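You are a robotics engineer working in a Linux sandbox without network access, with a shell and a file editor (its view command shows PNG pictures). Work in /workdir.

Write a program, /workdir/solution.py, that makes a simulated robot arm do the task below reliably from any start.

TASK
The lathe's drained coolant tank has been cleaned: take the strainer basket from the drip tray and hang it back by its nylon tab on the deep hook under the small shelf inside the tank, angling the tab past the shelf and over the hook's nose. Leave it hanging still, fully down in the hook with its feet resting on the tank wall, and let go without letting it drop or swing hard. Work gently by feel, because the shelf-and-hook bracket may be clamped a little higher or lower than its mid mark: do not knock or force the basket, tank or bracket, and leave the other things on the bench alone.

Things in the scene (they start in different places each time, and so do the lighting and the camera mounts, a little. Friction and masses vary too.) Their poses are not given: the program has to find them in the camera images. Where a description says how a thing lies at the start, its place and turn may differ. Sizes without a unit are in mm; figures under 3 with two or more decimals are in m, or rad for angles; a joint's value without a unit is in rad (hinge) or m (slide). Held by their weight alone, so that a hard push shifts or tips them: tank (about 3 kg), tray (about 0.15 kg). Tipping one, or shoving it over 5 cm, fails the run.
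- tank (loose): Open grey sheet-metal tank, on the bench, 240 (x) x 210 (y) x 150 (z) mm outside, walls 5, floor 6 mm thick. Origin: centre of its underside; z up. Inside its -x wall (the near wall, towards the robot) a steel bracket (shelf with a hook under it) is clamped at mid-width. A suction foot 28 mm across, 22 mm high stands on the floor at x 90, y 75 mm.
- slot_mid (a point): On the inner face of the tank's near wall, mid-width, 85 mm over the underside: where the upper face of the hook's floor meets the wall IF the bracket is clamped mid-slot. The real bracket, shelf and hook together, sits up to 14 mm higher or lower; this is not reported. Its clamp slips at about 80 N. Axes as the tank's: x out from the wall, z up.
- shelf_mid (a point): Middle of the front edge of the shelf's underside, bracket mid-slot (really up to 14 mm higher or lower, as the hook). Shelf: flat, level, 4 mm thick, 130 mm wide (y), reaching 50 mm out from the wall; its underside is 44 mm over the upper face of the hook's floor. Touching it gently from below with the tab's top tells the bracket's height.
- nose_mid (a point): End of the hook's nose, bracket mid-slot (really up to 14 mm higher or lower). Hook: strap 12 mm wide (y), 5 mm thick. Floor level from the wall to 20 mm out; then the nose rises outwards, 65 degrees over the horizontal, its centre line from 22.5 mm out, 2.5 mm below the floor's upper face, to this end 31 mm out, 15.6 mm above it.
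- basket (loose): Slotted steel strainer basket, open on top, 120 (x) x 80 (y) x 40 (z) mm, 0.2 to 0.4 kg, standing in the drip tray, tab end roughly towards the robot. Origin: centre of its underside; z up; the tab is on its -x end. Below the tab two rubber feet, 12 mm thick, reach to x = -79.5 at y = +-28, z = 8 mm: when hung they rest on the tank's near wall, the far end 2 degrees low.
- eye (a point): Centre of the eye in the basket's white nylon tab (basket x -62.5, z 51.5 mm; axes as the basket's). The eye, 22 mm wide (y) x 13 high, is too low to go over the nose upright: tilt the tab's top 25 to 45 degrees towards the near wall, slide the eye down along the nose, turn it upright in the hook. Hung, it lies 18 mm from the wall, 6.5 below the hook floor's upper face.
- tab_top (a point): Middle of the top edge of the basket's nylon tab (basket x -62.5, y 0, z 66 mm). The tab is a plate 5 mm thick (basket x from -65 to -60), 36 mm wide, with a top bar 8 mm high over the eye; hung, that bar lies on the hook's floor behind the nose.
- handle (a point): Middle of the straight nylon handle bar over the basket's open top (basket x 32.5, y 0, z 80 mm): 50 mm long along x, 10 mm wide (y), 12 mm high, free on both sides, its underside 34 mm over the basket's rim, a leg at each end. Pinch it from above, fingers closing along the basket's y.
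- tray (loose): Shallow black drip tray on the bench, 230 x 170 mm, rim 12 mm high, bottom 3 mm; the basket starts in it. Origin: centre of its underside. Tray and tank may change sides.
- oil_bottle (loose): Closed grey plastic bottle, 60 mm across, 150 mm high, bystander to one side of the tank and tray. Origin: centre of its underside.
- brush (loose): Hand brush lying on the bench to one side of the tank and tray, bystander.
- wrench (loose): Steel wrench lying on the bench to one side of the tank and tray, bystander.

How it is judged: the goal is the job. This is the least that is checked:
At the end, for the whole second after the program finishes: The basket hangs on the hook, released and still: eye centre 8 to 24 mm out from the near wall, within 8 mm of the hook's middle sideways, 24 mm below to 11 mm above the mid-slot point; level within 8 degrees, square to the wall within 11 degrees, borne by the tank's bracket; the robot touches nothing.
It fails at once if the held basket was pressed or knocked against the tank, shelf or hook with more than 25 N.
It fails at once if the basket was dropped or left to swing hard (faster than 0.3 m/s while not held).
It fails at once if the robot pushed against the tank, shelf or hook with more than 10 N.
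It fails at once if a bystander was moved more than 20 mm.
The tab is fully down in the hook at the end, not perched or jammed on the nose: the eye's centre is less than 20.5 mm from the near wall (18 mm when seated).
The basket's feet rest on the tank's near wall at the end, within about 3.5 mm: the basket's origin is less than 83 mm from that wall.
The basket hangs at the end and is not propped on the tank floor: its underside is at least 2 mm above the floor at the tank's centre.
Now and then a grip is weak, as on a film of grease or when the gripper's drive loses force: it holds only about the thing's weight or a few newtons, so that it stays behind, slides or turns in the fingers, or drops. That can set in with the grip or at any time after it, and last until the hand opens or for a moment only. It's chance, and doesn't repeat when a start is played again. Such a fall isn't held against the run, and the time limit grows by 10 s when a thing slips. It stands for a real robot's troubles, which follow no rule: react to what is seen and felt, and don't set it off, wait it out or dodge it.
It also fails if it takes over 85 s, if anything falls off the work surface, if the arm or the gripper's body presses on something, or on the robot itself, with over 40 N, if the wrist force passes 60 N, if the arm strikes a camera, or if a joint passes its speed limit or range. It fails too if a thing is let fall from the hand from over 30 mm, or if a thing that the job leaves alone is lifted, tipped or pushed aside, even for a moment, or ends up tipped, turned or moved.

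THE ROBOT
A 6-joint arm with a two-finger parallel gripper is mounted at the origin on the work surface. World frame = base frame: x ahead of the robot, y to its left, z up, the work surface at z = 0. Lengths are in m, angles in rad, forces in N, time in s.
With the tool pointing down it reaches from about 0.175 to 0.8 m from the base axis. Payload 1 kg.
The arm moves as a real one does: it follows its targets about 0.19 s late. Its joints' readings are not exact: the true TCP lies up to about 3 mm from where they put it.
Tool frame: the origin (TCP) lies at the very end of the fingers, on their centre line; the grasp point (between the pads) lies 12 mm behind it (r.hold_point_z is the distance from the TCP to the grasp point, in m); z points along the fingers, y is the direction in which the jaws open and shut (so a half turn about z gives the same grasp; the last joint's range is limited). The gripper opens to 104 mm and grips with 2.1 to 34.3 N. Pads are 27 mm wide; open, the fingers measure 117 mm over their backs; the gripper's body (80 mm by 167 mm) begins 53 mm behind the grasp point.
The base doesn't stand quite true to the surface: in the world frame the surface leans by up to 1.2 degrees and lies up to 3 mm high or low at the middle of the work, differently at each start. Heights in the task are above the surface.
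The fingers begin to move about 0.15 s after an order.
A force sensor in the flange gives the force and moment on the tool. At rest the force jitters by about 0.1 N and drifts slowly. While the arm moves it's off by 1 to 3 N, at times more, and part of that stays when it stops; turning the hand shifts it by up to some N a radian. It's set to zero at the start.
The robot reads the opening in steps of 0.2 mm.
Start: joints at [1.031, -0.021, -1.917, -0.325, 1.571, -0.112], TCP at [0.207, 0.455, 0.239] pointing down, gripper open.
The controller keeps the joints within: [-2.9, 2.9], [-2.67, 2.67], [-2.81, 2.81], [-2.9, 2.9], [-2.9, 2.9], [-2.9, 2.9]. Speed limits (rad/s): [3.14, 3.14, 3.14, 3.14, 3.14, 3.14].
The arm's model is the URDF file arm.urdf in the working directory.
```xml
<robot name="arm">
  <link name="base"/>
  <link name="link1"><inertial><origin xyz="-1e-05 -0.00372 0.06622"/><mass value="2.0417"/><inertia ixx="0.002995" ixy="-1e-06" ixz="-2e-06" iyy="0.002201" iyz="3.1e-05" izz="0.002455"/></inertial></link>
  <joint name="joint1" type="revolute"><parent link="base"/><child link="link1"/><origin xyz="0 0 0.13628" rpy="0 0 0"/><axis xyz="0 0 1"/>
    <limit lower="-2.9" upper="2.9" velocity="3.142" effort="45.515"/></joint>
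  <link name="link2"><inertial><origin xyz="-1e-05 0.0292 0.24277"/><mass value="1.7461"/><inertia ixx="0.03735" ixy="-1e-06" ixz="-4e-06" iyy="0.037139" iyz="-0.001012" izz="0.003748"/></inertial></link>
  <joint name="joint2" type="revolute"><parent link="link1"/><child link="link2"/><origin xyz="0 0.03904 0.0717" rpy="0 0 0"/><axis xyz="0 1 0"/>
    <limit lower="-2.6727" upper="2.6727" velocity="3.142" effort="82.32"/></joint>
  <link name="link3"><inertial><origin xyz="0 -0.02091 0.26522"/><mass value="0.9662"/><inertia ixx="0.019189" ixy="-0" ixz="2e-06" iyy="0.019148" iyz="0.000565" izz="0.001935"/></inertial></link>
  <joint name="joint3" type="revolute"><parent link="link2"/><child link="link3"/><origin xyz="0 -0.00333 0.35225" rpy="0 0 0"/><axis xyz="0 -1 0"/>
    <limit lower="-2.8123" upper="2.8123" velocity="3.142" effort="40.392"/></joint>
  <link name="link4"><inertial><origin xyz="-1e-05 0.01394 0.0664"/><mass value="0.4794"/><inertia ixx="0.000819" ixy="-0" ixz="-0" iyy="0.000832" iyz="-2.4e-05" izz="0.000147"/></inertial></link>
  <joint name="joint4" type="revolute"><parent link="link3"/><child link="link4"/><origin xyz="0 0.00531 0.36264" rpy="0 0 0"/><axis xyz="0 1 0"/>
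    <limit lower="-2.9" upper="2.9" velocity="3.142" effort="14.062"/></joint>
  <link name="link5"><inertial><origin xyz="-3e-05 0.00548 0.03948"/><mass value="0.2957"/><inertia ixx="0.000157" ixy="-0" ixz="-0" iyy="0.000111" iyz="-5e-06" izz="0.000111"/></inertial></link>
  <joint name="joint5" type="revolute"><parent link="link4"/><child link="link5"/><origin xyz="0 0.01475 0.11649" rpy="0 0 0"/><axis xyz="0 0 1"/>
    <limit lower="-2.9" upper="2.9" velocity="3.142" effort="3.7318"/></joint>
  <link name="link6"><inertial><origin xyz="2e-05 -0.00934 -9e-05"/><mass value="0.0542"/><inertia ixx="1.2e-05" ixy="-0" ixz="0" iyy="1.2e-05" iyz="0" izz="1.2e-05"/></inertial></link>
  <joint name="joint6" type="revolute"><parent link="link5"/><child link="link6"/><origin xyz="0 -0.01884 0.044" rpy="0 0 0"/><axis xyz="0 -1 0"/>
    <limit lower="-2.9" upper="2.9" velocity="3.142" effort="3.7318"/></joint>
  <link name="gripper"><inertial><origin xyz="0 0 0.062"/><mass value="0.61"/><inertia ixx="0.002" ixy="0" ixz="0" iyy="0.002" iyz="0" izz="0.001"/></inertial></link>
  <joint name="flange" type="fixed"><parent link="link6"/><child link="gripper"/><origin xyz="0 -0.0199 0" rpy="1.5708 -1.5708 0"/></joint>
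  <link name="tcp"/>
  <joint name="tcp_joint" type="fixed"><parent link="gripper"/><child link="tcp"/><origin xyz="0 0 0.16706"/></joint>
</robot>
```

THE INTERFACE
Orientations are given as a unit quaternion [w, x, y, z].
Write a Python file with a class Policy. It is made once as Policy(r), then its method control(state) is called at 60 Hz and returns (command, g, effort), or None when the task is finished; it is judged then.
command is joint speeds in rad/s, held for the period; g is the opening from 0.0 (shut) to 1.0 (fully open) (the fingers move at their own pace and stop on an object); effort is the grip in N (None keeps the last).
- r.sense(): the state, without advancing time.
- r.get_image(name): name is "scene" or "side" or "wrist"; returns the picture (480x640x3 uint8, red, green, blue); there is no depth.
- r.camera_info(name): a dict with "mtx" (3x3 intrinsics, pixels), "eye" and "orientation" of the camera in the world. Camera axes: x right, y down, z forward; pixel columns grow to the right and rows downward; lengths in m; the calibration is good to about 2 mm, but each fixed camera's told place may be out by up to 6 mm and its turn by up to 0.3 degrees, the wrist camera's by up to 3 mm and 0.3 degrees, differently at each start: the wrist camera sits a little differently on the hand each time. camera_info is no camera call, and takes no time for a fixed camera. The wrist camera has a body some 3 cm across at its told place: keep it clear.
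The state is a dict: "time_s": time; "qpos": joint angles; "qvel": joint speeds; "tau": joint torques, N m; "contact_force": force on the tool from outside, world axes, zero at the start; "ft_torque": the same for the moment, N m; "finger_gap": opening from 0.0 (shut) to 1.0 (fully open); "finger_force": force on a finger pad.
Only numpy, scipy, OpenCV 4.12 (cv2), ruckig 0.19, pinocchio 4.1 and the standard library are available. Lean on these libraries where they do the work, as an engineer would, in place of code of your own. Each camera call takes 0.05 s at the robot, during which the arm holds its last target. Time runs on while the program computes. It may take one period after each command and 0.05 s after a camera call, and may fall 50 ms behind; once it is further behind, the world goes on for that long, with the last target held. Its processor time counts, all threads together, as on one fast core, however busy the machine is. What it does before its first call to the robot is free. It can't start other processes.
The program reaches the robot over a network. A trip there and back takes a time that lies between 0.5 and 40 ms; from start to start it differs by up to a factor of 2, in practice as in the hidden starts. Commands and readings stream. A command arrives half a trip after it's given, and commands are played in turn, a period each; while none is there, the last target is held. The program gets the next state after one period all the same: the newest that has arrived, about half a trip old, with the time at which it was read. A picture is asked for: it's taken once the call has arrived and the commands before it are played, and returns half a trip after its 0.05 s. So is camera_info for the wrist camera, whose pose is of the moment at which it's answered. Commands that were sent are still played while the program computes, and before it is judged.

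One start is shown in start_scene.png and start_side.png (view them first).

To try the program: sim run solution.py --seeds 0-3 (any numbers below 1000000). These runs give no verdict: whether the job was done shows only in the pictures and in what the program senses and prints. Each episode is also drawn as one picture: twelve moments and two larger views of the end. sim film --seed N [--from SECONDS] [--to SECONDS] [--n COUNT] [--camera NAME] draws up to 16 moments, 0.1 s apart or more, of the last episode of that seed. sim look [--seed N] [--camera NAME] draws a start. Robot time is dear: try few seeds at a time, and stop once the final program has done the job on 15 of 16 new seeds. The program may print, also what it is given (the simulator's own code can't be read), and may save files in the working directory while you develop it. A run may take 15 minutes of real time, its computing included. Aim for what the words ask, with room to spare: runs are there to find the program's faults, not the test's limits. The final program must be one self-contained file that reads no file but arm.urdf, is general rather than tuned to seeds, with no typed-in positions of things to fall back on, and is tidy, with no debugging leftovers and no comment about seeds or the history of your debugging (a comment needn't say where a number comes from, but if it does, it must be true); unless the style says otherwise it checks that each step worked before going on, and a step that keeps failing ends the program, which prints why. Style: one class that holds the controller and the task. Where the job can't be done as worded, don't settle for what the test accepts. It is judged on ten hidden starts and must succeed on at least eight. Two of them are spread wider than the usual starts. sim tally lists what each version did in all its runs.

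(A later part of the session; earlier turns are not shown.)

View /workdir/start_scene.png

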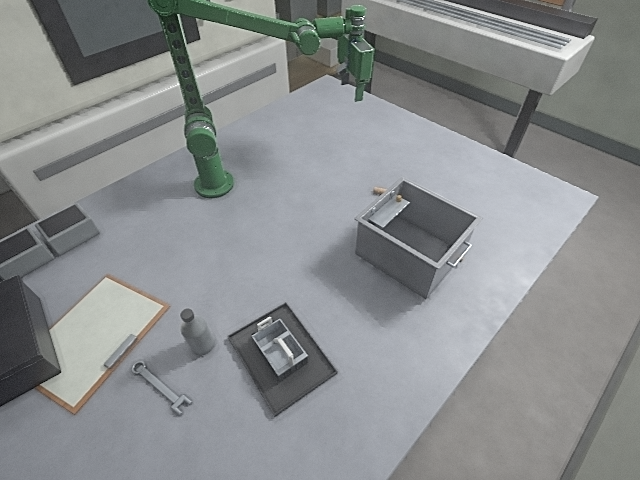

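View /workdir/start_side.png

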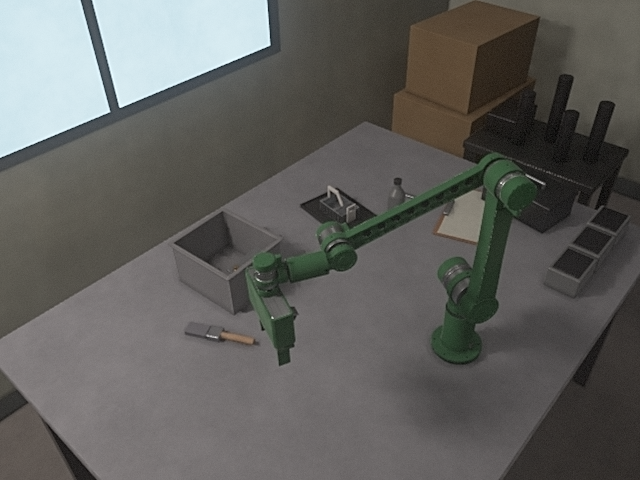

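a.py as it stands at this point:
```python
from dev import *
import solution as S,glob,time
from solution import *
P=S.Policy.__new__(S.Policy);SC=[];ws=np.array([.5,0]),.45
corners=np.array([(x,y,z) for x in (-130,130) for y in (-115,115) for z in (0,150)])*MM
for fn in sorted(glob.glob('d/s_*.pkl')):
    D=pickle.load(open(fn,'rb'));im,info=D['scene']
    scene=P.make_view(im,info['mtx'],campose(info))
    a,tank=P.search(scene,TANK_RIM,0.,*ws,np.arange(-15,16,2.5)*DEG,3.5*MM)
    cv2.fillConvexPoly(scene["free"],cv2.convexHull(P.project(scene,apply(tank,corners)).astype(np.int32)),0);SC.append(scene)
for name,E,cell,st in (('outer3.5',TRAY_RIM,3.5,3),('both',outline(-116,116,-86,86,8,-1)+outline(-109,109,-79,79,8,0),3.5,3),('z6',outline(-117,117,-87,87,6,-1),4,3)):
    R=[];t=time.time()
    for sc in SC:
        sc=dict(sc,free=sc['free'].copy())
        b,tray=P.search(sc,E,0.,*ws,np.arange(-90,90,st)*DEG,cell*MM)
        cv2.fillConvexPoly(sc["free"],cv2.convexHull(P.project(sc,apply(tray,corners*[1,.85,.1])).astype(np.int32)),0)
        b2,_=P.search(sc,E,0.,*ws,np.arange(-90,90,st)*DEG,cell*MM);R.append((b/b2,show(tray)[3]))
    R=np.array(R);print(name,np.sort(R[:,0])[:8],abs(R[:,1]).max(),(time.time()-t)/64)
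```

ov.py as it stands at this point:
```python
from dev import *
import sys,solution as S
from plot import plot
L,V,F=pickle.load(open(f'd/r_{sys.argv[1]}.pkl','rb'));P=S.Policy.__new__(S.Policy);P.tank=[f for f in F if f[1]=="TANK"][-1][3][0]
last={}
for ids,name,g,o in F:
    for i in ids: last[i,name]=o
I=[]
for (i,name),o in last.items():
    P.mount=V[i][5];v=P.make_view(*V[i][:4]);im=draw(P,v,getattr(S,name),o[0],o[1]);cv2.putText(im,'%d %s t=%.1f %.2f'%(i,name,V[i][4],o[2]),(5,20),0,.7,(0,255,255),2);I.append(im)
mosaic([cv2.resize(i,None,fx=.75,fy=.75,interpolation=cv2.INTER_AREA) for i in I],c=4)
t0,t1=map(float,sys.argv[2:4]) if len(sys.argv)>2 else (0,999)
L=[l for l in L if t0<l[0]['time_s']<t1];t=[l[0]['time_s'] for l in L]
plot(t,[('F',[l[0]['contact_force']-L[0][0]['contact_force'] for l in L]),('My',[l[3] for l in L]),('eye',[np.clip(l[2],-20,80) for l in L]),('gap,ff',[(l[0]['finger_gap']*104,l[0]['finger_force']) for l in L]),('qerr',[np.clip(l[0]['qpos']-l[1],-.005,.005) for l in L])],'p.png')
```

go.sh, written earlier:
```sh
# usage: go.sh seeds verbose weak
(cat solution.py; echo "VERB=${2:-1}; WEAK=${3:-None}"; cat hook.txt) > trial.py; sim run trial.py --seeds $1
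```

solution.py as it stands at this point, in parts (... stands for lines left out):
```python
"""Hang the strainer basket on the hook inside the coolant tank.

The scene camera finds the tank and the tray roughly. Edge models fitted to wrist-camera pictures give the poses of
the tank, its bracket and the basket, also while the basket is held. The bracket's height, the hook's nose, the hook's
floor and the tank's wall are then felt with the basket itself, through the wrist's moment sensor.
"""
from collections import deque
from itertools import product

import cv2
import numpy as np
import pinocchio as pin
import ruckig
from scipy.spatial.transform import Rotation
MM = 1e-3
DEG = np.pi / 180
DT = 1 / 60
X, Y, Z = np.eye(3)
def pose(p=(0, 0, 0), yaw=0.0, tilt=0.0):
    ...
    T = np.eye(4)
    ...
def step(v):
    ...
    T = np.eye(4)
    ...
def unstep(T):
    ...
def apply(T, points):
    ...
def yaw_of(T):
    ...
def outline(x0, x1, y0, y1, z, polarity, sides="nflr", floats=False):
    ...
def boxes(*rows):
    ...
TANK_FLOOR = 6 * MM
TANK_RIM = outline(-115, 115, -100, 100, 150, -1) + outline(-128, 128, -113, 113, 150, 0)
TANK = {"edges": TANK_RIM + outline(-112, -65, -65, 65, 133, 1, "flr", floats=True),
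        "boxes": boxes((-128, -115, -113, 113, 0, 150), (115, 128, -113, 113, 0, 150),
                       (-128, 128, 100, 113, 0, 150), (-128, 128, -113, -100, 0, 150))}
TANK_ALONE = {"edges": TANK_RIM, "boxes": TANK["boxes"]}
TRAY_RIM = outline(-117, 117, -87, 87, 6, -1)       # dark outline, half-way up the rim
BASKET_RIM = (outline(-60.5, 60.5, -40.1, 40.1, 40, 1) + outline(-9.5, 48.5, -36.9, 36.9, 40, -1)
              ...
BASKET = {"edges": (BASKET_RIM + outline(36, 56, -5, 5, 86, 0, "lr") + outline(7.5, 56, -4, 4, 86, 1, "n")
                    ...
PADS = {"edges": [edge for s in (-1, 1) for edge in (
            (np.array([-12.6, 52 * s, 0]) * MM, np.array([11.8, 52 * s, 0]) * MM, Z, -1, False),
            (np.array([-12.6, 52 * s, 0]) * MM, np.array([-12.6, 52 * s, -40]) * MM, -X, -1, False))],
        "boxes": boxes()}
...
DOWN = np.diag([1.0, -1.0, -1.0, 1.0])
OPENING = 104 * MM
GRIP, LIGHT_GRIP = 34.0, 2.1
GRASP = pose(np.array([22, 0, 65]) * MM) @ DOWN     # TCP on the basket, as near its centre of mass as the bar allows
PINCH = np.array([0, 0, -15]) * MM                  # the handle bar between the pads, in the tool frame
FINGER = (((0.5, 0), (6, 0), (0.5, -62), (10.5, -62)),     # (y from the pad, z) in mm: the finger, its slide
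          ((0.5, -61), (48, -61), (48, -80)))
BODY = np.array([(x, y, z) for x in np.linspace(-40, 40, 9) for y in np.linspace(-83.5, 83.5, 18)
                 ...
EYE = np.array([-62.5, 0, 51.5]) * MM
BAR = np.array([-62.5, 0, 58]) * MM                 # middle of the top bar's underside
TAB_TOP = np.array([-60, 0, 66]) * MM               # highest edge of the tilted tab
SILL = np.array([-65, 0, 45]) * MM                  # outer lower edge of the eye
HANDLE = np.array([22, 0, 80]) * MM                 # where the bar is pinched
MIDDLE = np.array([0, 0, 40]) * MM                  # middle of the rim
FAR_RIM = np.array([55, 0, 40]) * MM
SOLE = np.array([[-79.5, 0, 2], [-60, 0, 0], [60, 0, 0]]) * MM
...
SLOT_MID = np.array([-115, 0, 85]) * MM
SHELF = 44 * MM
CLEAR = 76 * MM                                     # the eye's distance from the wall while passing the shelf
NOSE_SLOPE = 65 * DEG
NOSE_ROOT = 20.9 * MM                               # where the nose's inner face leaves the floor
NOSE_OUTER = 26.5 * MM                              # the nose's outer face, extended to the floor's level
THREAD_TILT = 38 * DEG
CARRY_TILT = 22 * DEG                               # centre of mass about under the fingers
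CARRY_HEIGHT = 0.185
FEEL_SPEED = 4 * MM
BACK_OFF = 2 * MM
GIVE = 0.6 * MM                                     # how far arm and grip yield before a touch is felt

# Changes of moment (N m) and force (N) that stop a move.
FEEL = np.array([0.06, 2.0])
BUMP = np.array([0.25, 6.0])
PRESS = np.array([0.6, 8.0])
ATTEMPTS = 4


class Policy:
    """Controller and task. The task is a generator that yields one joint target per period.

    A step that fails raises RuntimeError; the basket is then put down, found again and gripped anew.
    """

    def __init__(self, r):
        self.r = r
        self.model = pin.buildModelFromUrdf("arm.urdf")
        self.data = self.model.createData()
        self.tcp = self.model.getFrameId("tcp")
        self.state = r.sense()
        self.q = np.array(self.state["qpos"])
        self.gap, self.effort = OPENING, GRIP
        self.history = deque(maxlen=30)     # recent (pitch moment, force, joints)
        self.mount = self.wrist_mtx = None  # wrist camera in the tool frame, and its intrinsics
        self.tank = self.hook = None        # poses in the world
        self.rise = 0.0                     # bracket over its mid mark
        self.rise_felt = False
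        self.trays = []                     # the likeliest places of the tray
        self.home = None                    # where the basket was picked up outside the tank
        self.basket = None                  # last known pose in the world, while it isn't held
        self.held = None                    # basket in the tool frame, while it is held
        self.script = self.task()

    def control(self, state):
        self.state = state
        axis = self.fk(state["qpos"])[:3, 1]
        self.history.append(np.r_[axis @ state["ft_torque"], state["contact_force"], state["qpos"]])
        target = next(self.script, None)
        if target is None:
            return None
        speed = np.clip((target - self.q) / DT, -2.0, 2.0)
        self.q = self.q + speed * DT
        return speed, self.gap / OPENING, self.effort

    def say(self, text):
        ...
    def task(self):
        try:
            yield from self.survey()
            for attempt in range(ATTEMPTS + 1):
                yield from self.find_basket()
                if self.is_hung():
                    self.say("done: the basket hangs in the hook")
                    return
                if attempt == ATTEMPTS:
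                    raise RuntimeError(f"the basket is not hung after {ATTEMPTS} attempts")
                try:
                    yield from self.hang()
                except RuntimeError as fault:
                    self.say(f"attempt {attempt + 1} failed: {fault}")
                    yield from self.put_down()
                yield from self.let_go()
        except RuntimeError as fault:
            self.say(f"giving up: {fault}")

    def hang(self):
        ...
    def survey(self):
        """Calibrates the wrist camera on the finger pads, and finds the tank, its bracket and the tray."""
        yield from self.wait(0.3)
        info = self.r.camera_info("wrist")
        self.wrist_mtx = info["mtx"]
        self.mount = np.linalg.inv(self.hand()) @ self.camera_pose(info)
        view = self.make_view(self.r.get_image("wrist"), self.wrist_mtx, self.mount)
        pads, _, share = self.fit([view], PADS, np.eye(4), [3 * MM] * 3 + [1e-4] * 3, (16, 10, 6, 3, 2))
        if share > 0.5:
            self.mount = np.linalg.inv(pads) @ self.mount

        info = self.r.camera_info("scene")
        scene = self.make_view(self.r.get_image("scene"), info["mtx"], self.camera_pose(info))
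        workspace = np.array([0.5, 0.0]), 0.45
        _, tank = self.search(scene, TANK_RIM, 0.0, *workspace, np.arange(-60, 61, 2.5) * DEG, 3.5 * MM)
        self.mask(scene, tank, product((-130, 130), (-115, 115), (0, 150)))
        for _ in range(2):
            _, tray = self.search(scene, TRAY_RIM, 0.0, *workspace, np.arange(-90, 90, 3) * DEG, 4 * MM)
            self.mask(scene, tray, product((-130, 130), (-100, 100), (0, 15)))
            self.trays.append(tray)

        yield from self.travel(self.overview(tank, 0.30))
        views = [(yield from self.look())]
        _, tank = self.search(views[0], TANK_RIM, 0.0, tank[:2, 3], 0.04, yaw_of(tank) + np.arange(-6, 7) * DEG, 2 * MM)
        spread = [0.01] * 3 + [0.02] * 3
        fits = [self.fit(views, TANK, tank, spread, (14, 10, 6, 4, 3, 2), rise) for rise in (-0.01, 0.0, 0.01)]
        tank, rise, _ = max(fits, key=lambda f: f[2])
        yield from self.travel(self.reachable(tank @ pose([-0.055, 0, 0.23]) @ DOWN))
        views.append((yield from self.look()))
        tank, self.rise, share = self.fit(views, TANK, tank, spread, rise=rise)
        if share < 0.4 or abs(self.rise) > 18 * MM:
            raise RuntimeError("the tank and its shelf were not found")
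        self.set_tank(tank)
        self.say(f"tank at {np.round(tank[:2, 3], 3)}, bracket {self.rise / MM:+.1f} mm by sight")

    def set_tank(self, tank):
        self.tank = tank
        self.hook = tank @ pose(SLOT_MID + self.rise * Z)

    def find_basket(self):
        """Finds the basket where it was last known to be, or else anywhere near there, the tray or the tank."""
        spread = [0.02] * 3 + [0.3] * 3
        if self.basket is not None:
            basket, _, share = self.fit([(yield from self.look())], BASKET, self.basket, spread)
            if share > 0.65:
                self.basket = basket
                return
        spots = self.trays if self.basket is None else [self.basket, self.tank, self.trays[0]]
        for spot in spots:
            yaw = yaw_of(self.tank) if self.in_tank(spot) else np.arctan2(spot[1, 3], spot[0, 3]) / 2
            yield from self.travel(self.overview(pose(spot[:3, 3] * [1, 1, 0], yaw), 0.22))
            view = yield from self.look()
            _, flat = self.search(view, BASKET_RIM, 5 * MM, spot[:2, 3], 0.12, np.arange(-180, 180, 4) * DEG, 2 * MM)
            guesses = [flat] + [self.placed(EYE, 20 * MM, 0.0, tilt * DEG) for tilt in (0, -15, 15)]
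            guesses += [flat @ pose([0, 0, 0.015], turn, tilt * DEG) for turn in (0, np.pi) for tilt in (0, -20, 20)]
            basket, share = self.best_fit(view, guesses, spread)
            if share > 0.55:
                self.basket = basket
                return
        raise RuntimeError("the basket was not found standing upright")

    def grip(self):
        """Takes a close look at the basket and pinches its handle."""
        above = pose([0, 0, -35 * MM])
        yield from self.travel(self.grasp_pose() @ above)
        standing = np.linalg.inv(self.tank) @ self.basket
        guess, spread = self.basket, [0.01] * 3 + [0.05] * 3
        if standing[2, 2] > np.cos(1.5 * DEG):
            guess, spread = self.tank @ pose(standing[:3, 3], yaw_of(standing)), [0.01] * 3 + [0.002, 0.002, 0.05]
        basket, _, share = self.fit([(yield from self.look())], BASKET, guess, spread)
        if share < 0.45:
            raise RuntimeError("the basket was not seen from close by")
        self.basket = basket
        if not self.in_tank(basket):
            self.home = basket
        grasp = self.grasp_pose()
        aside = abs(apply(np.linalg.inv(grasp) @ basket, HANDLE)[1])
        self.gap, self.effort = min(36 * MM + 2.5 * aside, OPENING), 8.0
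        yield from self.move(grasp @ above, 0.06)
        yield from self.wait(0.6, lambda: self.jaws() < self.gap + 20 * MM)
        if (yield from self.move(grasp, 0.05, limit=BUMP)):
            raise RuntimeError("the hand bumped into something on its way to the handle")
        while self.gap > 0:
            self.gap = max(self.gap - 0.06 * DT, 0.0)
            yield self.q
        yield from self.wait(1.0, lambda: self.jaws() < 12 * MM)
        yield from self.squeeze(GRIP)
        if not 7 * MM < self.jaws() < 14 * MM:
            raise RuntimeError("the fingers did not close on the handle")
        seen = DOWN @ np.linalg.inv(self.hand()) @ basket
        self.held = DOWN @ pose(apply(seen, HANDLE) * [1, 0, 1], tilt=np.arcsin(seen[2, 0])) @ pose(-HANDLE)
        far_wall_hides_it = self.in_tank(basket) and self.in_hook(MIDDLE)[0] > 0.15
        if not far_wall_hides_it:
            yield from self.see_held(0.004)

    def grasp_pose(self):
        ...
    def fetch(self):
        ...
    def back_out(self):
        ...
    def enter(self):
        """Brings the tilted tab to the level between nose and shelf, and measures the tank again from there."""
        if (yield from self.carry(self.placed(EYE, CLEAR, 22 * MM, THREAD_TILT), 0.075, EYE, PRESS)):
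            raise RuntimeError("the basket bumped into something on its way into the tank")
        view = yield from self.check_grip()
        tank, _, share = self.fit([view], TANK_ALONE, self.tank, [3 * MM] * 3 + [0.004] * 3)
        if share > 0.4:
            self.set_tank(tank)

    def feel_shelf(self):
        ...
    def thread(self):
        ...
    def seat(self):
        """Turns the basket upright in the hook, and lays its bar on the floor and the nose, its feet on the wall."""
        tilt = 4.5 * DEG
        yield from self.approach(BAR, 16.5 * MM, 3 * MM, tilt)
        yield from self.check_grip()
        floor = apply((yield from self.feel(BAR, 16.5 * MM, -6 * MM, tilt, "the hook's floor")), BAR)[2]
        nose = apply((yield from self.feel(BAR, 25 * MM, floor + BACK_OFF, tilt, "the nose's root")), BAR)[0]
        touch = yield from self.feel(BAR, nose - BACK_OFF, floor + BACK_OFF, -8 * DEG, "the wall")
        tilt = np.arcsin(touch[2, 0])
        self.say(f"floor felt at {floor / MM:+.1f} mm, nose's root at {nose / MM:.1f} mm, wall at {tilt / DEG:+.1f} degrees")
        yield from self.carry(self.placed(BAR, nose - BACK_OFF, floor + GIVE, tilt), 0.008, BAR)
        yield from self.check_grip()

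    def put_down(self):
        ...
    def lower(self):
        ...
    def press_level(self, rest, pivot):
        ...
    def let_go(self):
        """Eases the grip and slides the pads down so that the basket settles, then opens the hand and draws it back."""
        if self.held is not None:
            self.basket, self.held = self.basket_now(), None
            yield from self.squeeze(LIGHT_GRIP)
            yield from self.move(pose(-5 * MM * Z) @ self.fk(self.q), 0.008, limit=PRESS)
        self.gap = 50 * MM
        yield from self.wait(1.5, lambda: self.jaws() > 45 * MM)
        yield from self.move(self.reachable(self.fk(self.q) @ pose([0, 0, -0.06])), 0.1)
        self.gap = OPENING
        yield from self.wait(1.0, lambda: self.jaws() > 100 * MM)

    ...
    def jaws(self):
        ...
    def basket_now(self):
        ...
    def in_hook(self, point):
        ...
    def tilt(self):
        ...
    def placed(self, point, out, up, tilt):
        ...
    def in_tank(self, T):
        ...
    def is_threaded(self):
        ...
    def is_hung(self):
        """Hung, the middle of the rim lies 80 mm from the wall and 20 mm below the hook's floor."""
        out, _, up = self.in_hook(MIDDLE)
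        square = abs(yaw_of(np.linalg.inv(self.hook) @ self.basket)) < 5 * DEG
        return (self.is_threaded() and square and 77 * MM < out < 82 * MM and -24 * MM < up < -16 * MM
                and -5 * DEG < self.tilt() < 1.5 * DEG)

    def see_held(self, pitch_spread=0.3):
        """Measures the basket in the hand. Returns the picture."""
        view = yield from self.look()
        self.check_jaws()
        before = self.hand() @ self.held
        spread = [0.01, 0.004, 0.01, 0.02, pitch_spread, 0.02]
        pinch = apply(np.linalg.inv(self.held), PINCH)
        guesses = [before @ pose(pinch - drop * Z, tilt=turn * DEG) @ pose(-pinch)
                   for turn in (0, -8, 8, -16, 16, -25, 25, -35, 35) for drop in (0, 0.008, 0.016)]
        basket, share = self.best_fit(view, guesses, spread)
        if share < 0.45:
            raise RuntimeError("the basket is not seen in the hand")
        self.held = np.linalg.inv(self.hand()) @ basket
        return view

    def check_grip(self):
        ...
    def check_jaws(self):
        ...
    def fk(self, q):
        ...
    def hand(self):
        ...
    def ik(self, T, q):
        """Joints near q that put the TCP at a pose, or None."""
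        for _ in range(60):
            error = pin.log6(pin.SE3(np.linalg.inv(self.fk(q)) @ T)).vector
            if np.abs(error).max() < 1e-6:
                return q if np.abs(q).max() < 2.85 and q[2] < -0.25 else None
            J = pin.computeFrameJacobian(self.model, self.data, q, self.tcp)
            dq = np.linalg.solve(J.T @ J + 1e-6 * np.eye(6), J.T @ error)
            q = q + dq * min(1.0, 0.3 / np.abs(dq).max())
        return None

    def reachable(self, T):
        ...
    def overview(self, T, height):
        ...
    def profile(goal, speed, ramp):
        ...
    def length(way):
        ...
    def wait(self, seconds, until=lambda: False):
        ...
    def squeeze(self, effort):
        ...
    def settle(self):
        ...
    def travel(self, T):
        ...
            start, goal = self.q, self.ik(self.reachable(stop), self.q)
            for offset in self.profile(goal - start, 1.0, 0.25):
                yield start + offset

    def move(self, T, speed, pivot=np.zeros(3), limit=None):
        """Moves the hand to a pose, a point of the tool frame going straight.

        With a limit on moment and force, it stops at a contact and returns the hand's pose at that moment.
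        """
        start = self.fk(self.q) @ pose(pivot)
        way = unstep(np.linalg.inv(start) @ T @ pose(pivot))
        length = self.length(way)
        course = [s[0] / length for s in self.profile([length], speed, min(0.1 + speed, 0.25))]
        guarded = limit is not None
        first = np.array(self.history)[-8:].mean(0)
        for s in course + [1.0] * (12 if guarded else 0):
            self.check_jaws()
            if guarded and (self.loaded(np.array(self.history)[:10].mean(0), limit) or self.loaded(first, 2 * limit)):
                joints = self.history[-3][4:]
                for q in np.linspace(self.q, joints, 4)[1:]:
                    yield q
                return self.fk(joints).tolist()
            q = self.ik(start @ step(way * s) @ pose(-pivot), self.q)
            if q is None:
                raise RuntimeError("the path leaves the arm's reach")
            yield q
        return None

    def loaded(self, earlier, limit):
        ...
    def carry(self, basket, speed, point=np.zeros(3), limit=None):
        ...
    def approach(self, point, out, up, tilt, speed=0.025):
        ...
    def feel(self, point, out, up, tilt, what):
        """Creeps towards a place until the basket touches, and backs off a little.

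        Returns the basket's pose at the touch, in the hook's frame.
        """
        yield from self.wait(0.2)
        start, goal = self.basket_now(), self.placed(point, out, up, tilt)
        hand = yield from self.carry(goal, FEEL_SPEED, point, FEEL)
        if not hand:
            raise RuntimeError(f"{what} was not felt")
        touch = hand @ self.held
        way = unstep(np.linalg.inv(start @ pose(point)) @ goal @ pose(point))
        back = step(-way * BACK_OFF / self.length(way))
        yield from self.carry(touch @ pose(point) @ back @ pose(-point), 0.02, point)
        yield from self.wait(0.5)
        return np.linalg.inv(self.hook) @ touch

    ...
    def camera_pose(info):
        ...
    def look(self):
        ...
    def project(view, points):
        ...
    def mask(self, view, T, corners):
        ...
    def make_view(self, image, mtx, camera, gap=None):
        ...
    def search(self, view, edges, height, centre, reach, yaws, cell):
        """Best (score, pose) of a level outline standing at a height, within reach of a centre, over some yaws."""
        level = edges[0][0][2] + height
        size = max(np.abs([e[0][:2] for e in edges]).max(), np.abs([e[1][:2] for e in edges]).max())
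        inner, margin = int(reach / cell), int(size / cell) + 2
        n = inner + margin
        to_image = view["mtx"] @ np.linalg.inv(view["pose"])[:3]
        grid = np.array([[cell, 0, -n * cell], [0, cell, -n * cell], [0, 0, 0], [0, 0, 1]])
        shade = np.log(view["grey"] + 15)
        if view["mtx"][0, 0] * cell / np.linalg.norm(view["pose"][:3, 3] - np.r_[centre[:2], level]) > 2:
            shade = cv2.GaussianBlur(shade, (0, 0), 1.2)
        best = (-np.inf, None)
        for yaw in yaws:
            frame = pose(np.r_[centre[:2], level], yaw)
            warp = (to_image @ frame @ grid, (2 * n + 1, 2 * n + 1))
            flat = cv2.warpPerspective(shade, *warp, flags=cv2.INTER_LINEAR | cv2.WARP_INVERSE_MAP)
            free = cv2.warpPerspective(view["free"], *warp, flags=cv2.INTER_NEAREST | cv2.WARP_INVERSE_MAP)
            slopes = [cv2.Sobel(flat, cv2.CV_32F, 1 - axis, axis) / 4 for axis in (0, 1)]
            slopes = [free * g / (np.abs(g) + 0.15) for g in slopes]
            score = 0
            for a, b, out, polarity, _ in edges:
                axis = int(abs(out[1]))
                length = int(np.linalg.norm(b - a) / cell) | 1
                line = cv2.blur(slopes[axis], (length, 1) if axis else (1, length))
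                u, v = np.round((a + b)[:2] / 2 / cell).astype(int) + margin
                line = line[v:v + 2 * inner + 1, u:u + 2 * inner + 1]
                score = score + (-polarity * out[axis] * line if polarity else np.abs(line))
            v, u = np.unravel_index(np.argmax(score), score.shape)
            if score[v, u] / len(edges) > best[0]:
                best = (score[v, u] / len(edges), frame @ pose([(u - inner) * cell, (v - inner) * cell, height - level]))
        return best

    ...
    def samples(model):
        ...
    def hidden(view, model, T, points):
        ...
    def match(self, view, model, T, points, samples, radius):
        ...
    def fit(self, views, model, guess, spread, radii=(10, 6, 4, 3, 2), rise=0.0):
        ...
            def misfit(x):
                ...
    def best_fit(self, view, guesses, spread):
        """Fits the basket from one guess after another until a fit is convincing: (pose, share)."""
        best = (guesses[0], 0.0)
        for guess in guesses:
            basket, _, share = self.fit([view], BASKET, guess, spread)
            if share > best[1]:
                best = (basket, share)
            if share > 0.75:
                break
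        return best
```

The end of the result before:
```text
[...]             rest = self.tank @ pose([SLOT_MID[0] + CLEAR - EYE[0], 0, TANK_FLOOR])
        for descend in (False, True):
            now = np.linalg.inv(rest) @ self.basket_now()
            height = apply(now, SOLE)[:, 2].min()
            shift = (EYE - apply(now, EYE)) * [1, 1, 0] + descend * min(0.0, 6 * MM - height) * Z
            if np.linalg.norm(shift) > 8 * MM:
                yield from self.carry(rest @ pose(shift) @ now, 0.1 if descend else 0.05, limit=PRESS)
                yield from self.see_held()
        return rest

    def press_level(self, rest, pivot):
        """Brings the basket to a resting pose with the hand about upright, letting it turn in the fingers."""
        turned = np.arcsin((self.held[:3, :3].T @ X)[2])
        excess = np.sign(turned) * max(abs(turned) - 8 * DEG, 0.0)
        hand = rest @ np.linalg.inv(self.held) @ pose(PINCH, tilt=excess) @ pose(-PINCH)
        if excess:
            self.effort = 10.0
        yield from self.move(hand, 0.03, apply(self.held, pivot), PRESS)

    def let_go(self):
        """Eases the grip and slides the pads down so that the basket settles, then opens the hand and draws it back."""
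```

```bash
cd /workdir; python - <<'E'
exec(open('ed.py').read())
rep("through the wrist's moment sensor.","through the wrist's force and moment sensor.")
rep("ATTEMPTS = 4\n","\nATTEMPTS = 4\nLAST_START = 70.0                                   # s; a later attempt could not finish in time\n")
rep('''                    self.say("done: the basket hangs in the hook")
                    return
                if attempt == ATTEMPTS:
                    raise RuntimeError(f"the basket is not hung after {ATTEMPTS} attempts")''','''                    out, side, _ = self.in_hook(EYE) / MM
                    self.say(f"done: the basket hangs, its eye {out:.1f} mm from the wall and {side:+.1f} mm aside, "
                             f"tilted {self.tilt() / DEG:+.1f} degrees")
                    return
                if attempt == ATTEMPTS or self.state["time_s"] > LAST_START:
                    raise RuntimeError(f"the basket is not hung after {attempt} attempts")''')
rep('''        view = yield from self.check_grip()
        tank, _, share = self.fit([view], TANK_ALONE, self.tank, [3 * MM] * 3 + [0.004] * 3)
        if share > 0.4:
            self.set_tank(tank)
''','''        self.see_tank((yield from self.check_grip()))
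''')
rep('''    def find_basket(self):''','''    def see_tank(self, view):
        """Updates the tank's pose from a picture that shows enough of its rim."""
        tank, _, share = self.fit([view], TANK_ALONE, self.tank, [3 * MM] * 3 + [0.004] * 3)
        if share > 0.4:
            self.set_tank(tank)

    def find_basket(self):''')
rep('''            view = yield from self.look()
            _, flat =''','''            view = yield from self.look()
            if self.in_tank(spot):
                self.see_tank(view)
            _, flat =''')
rep("            if share > best[1]:\n","            if share > best[1] + 0.04:\n")
rep('''        if share < 0.45:
            raise RuntimeError("the basket is not seen''','''        if share < 0.4:
            raise RuntimeError("the basket is not seen''')
rep("return q if np.abs(q).max() < 2.85 and q[2] < -0.25 else None","elbow_bent = q[2] < -0.25\n                return q if elbow_bent and (np.abs(q) < self.model.upperPositionLimit - 0.05).all() else None")
rep("it stops at a contact and returns the hand's pose at that moment.","it stops at a contact, notes the hand's pose there and returns True.")
rep("                return self.fk(joints).tolist()\n","                self.contact_pose = self.fk(joints)\n                return True\n")
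rep("            yield q\n        return None","            yield q\n        return False")
rep('''        hand = yield from self.carry(goal, FEEL_SPEED, point, FEEL)
        if not hand:''','''        if not (yield from self.carry(goal, FEEL_SPEED, point, FEEL)):''')
rep("touch = hand @ self.held","touch = self.contact_pose @ self.held")
rep("        self.script =","        self.contact_pose = None            # the hand's pose when a contact last stopped it\n        self.script =")
rep("self.rise_felt = False\n","self.rise_felt = False              # whether a touch has confirmed it\n")
rep('''        self.say(f"floor felt at {floor / MM:+.1f} mm, nose's root at {nose / MM:.1f} mm, wall at {tilt / DEG:+.1f} degrees")''','''        self.say(f"floor felt at {floor / MM:+.1f} mm, nose's root at {nose / MM:.1f} mm, "
                 f"wall at {tilt / DEG:+.1f} degrees")''')
rep('''        _, tank = self.search(views[0], TANK_RIM, 0.0, tank[:2, 3], 0.04, yaw_of(tank) + np.arange(-6, 7) * DEG, 2 * MM)''','''        yaws = yaw_of(tank) + np.arange(-6, 7) * DEG
        _, tank = self.search(views[0], TANK_RIM, 0.0, tank[:2, 3], 0.04, yaws, 2 * MM)''')
rep('''                best = (score[v, u] / len(edges), frame @ pose([(u - inner) * cell, (v - inner) * cell, height - level]))''','''                place = [(u - inner) * cell, (v - inner) * cell, height - level]
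                best = (score[v, u] / len(edges), frame @ pose(place))''')
rep('''Eases the grip and slides the pads down so that the basket settles, then opens the hand and draws it back.''','''Eases the grip and slides the pads down to settle the basket, then opens the hand and draws it back.''')
rep("    def see_held(self, pitch_spread=0.3):\n        \"\"\"Measures the basket in the hand.","    def see_held(self, pitch_spread=0.3):\n        \"\"\"Measures the basket in the hand, where it may have turned or slid between the pads.")
save()
E
awk 'length>120' solution.py; cat > a.py <<'E'
from solution import *
class R:
    def sense(s): return dict(qpos=np.array([1.031,-.021,-1.917,-.325,1.571,-.112]))
P=Policy(R());q0=P.q.copy();bad=0
for x,y,yaw in product((.42,.5,.72,.75),(-.33,0,.33),(-22,22)):
    P.q=q0;P.set_tank(pose([x,y,0],yaw*DEG));f=[]
    try:
        T=[P.overview(P.tank,.3)];P.q=P.ik(T[0],P.q);T.append(P.reachable(P.tank@pose([-.055,0,.23])@DOWN))
    except RuntimeError as e: f.append('view');T=[]
    T+=[b@GRASP for b in (P.placed(EYE,CLEAR,.155,CARRY_TILT),P.placed(EYE,CLEAR,.022,THREAD_TILT),P.placed(BAR,.018,-.01,THREAD_TILT),P.placed(BAR,.018,.014,-3*DEG))]
    for k,t in enumerate(T):
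        q=P.ik(t,P.q)
        if q is None: f.append(k)
        else: P.q=q
    if f: print(x,y,yaw,round(np.hypot(x,y),2),f)
for x,y,yaw in product((.42,.72),(-.33,0,.33),(-60,60)):
    P.q=q0;P.q=P.ik(P.overview(pose([x,y,0],np.arctan2(y,x)/2),.22),P.q)
    b=pose([x,y,0],yaw*DEG);P.q=P.ik(P.reachable(b@GRASP),P.q)
    if P.ik(b@GRASP,P.q) is None or P.ik(pose([x,y,.215],yaw*DEG,CARRY_TILT)@GRASP,P.q) is None: print('basket',x,y,yaw,P.ik(b@GRASP,P.q) is None)
E
python a.py; bash go.sh 30-32 1 | grep -v "fit "; python ov.py $(ls -t d/r_* | head -1 | cut -c5-9) 28 50
```

View /workdir/p.png

```text
0.42 0 22 0.42 [4]
seed 30: ran (48.41 s, 0.77 s of it while the program computed)
  peaks (forces smoothed over 0.04 s; joint_speed as a share of its limit): {'wrist_N': 6.05, 'joint_speed': 0.33}
  printed:
    tag 83670
      4.8 s  tank at [0.607 0.11 ], bracket -2.1 mm by sight
          6.7 best 1 [-1.4  0.3  2.1  0.4 -1.5 -0. ] 0.97
          12.4 best 1 [-0.3  0.1 -0.3  0.3  0.   0. ] 0.88
          13.7 best 1 [ 0.  -0.  -0.1 -0.   0.1  0. ] 0.89
          18.2 best 1 [ 0.1 -0.   0.7 -0.  -0.2  0.1] 0.86
          21.0 best 1 [ 0.  -0.1 -0.2  0.   0.6 -0.1] 0.96
          25.9 best 1 [ 0.  -0.1 -0.2  0.   0.6 -0.1] 0.96
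     25.9 s  shelf felt +0.5 mm from where it was seen
          30.1 best 1 [ 0.  -0.1 -0.3  0.   0.7 -0.1] 0.92
     30.1 s  nose felt +0.4 mm from where it was seen
          34.5 best 1 [ 0.1 -0.4  0.6  0.8 -0.1 -0.1] 0.94
     42.2 s  floor felt at -0.3 mm, nose's root at 19.4 mm, wall at -1.0 degrees
          43.3 best 1 [-0.1 -0.4  0.2  0.8 -0.1 -0.1] 0.83
          eye(hook) [18.4  0.2 -6.9] eye(slot) [18.8  0.2 -8.5] mid [ 80.4   0.2 -20.8] origin 79.3 ypr [-0.   2.2  0.2]
     47.0 s  done: the basket hangs, its eye 18.4 mm from the wall and +0.2 mm aside, tilted -2.2 degrees
seed 31: ran (60.54 s, 1.07 s of it while the program computed)
  peaks (forces smoothed over 0.04 s; joint_speed as a share of its limit): {'wrist_N': 7.43, 'joint_speed': 0.32}
  printed:
    tag 86042
      5.9 s  tank at [ 0.628 -0.23 ], bracket +3.6 mm by sight
          8.1 best 1 [-0.  -0.7  3.2  0.8 -2.1 -0.6] 0.93
          13.9 best 1 [-0.1 -0.6 -0.  -0.7  0.  -0.1] 0.94
          15.2 best 2 [ -0.9   0.1 -11.7   0.1  -0.1   0. ] 0.91
     15.2 s  attempt 1 failed: the basket slipped in the fingers (12 mm, 0 degrees)
          15.6 best 1 [-0.  -0.  -0.  -0.  -0.1  0. ] 0.93
          16.4 best 1 [-0.9 -0.4 -1.  -0.3  0.  -0. ] 0.93
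          24.5 best 1 [-0.1 -0.5 -0.1 -0.6  0.  -0.1] 0.94
          25.8 best 1 [ 0.1 -0.  -0.  -0.1 -0.1 -0. ] 0.94
          30.0 best 1 [-0.2  0.  -0.3 -0.2  0.1  0. ] 0.85
          32.8 best 1 [-0.1 -0.1 -0.7  0.4  0.1 -0. ] 0.79
          37.8 best 1 [-0.1 -0.2 -0.8  0.4  0.2 -0. ] 0.78
     37.8 s  shelf felt +1.2 mm from where it was seen
          42.0 best 27 [-0.1 -0.2 -0.9  0.3  0.2 -0.1] 0.68
     42.0 s  nose felt +0.6 mm from where it was seen
          46.7 best 1 [ 0.1  0.1 -0.1 -0.1 -0.4  0.1] 0.91
     54.3 s  floor felt at -0.2 mm, nose's root at 19.4 mm, wall at -0.9 degrees
          55.5 best 1 [ 0.1  0.   0.   0.2 -0.4  0.1] 0.9
          eye(hook) [18.1 -0.5 -7.3] eye(slot) [18.7 -0.5 -2.6] mid [ 80.3  -0.3 -20.7] origin 79.7 ypr [0.1 1.7 0.5]
     59.1 s  done: the basket hangs, its eye 18.1 mm from the wall and -0.5 mm aside, tilted -1.7 degrees
seed 32: ran (48.23 s, 0.48 s of it while the program computed)
  peaks (forces smoothed over 0.04 s; joint_speed as a share of its limit): {'wrist_N': 7.13, 'joint_speed': 0.32}
  printed:
    tag 17904
      4.8 s  tank at [ 0.695 -0.07 ], bracket +8.9 mm by sight
          7.2 best 1 [-1.2 -0.9  0.9  0.3 -0.9 -0.3] 0.99
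          clearance 34 [ 0. -0.  0. -0.  0.  0.]
          clearance 34 [-0. -0.  0. -0. -0. -0.]
          12.9 best 1 [ 0.1 -0.  -0.1  0.1  0.  -0.2] 0.97
          14.2 best 1 [ 0.1 -0.   0.  -0.  -0.1 -0. ] 0.94
          18.1 best 1 [ 0.  -0.1 -0.3  0.2  0.5 -0.1] 0.89
          20.9 best 1 [ 0.   0.1 -0.3 -0.5  0.5  0. ] 0.87
          25.6 best 1 [ 0.   0.2 -0.4 -0.5  0.6  0.1] 0.88
     25.6 s  shelf felt -0.0 mm from where it was seen
          29.8 best 1 [ 0.1  0.1 -0.2 -0.5  0.7  0.1] 0.87
     29.8 s  nose felt +0.5 mm from where it was seen
          34.3 best 1 [ 0.1  0.  -0.   0.1 -0.2 -0. ] 0.87
     41.9 s  floor felt at -0.0 mm, nose's root at 19.7 mm, wall at -0.9 degrees
          43.0 best 1 [ 0.   0.  -0.1  0.1 -0.2 -0. ] 0.93
          eye(hook) [18.5  0.  -6.9] eye(slot) [19.  0.  2.] mid [ 80.5  -0.1 -21. ] origin 79.3 ypr [-0.1  2.4  0.1]
     46.8 s  done: the basket hangs, its eye 18.5 mm from the wall and +0.0 mm aside, tilted -2.4 degrees
seed 30 drawn, picture: /workdir/pics/film_64_30.png
seed 31 drawn, picture: /workdir/pics/film_64_31.png
seed 32 drawn, picture: /workdir/pics/film_64_32.png
3 run
```

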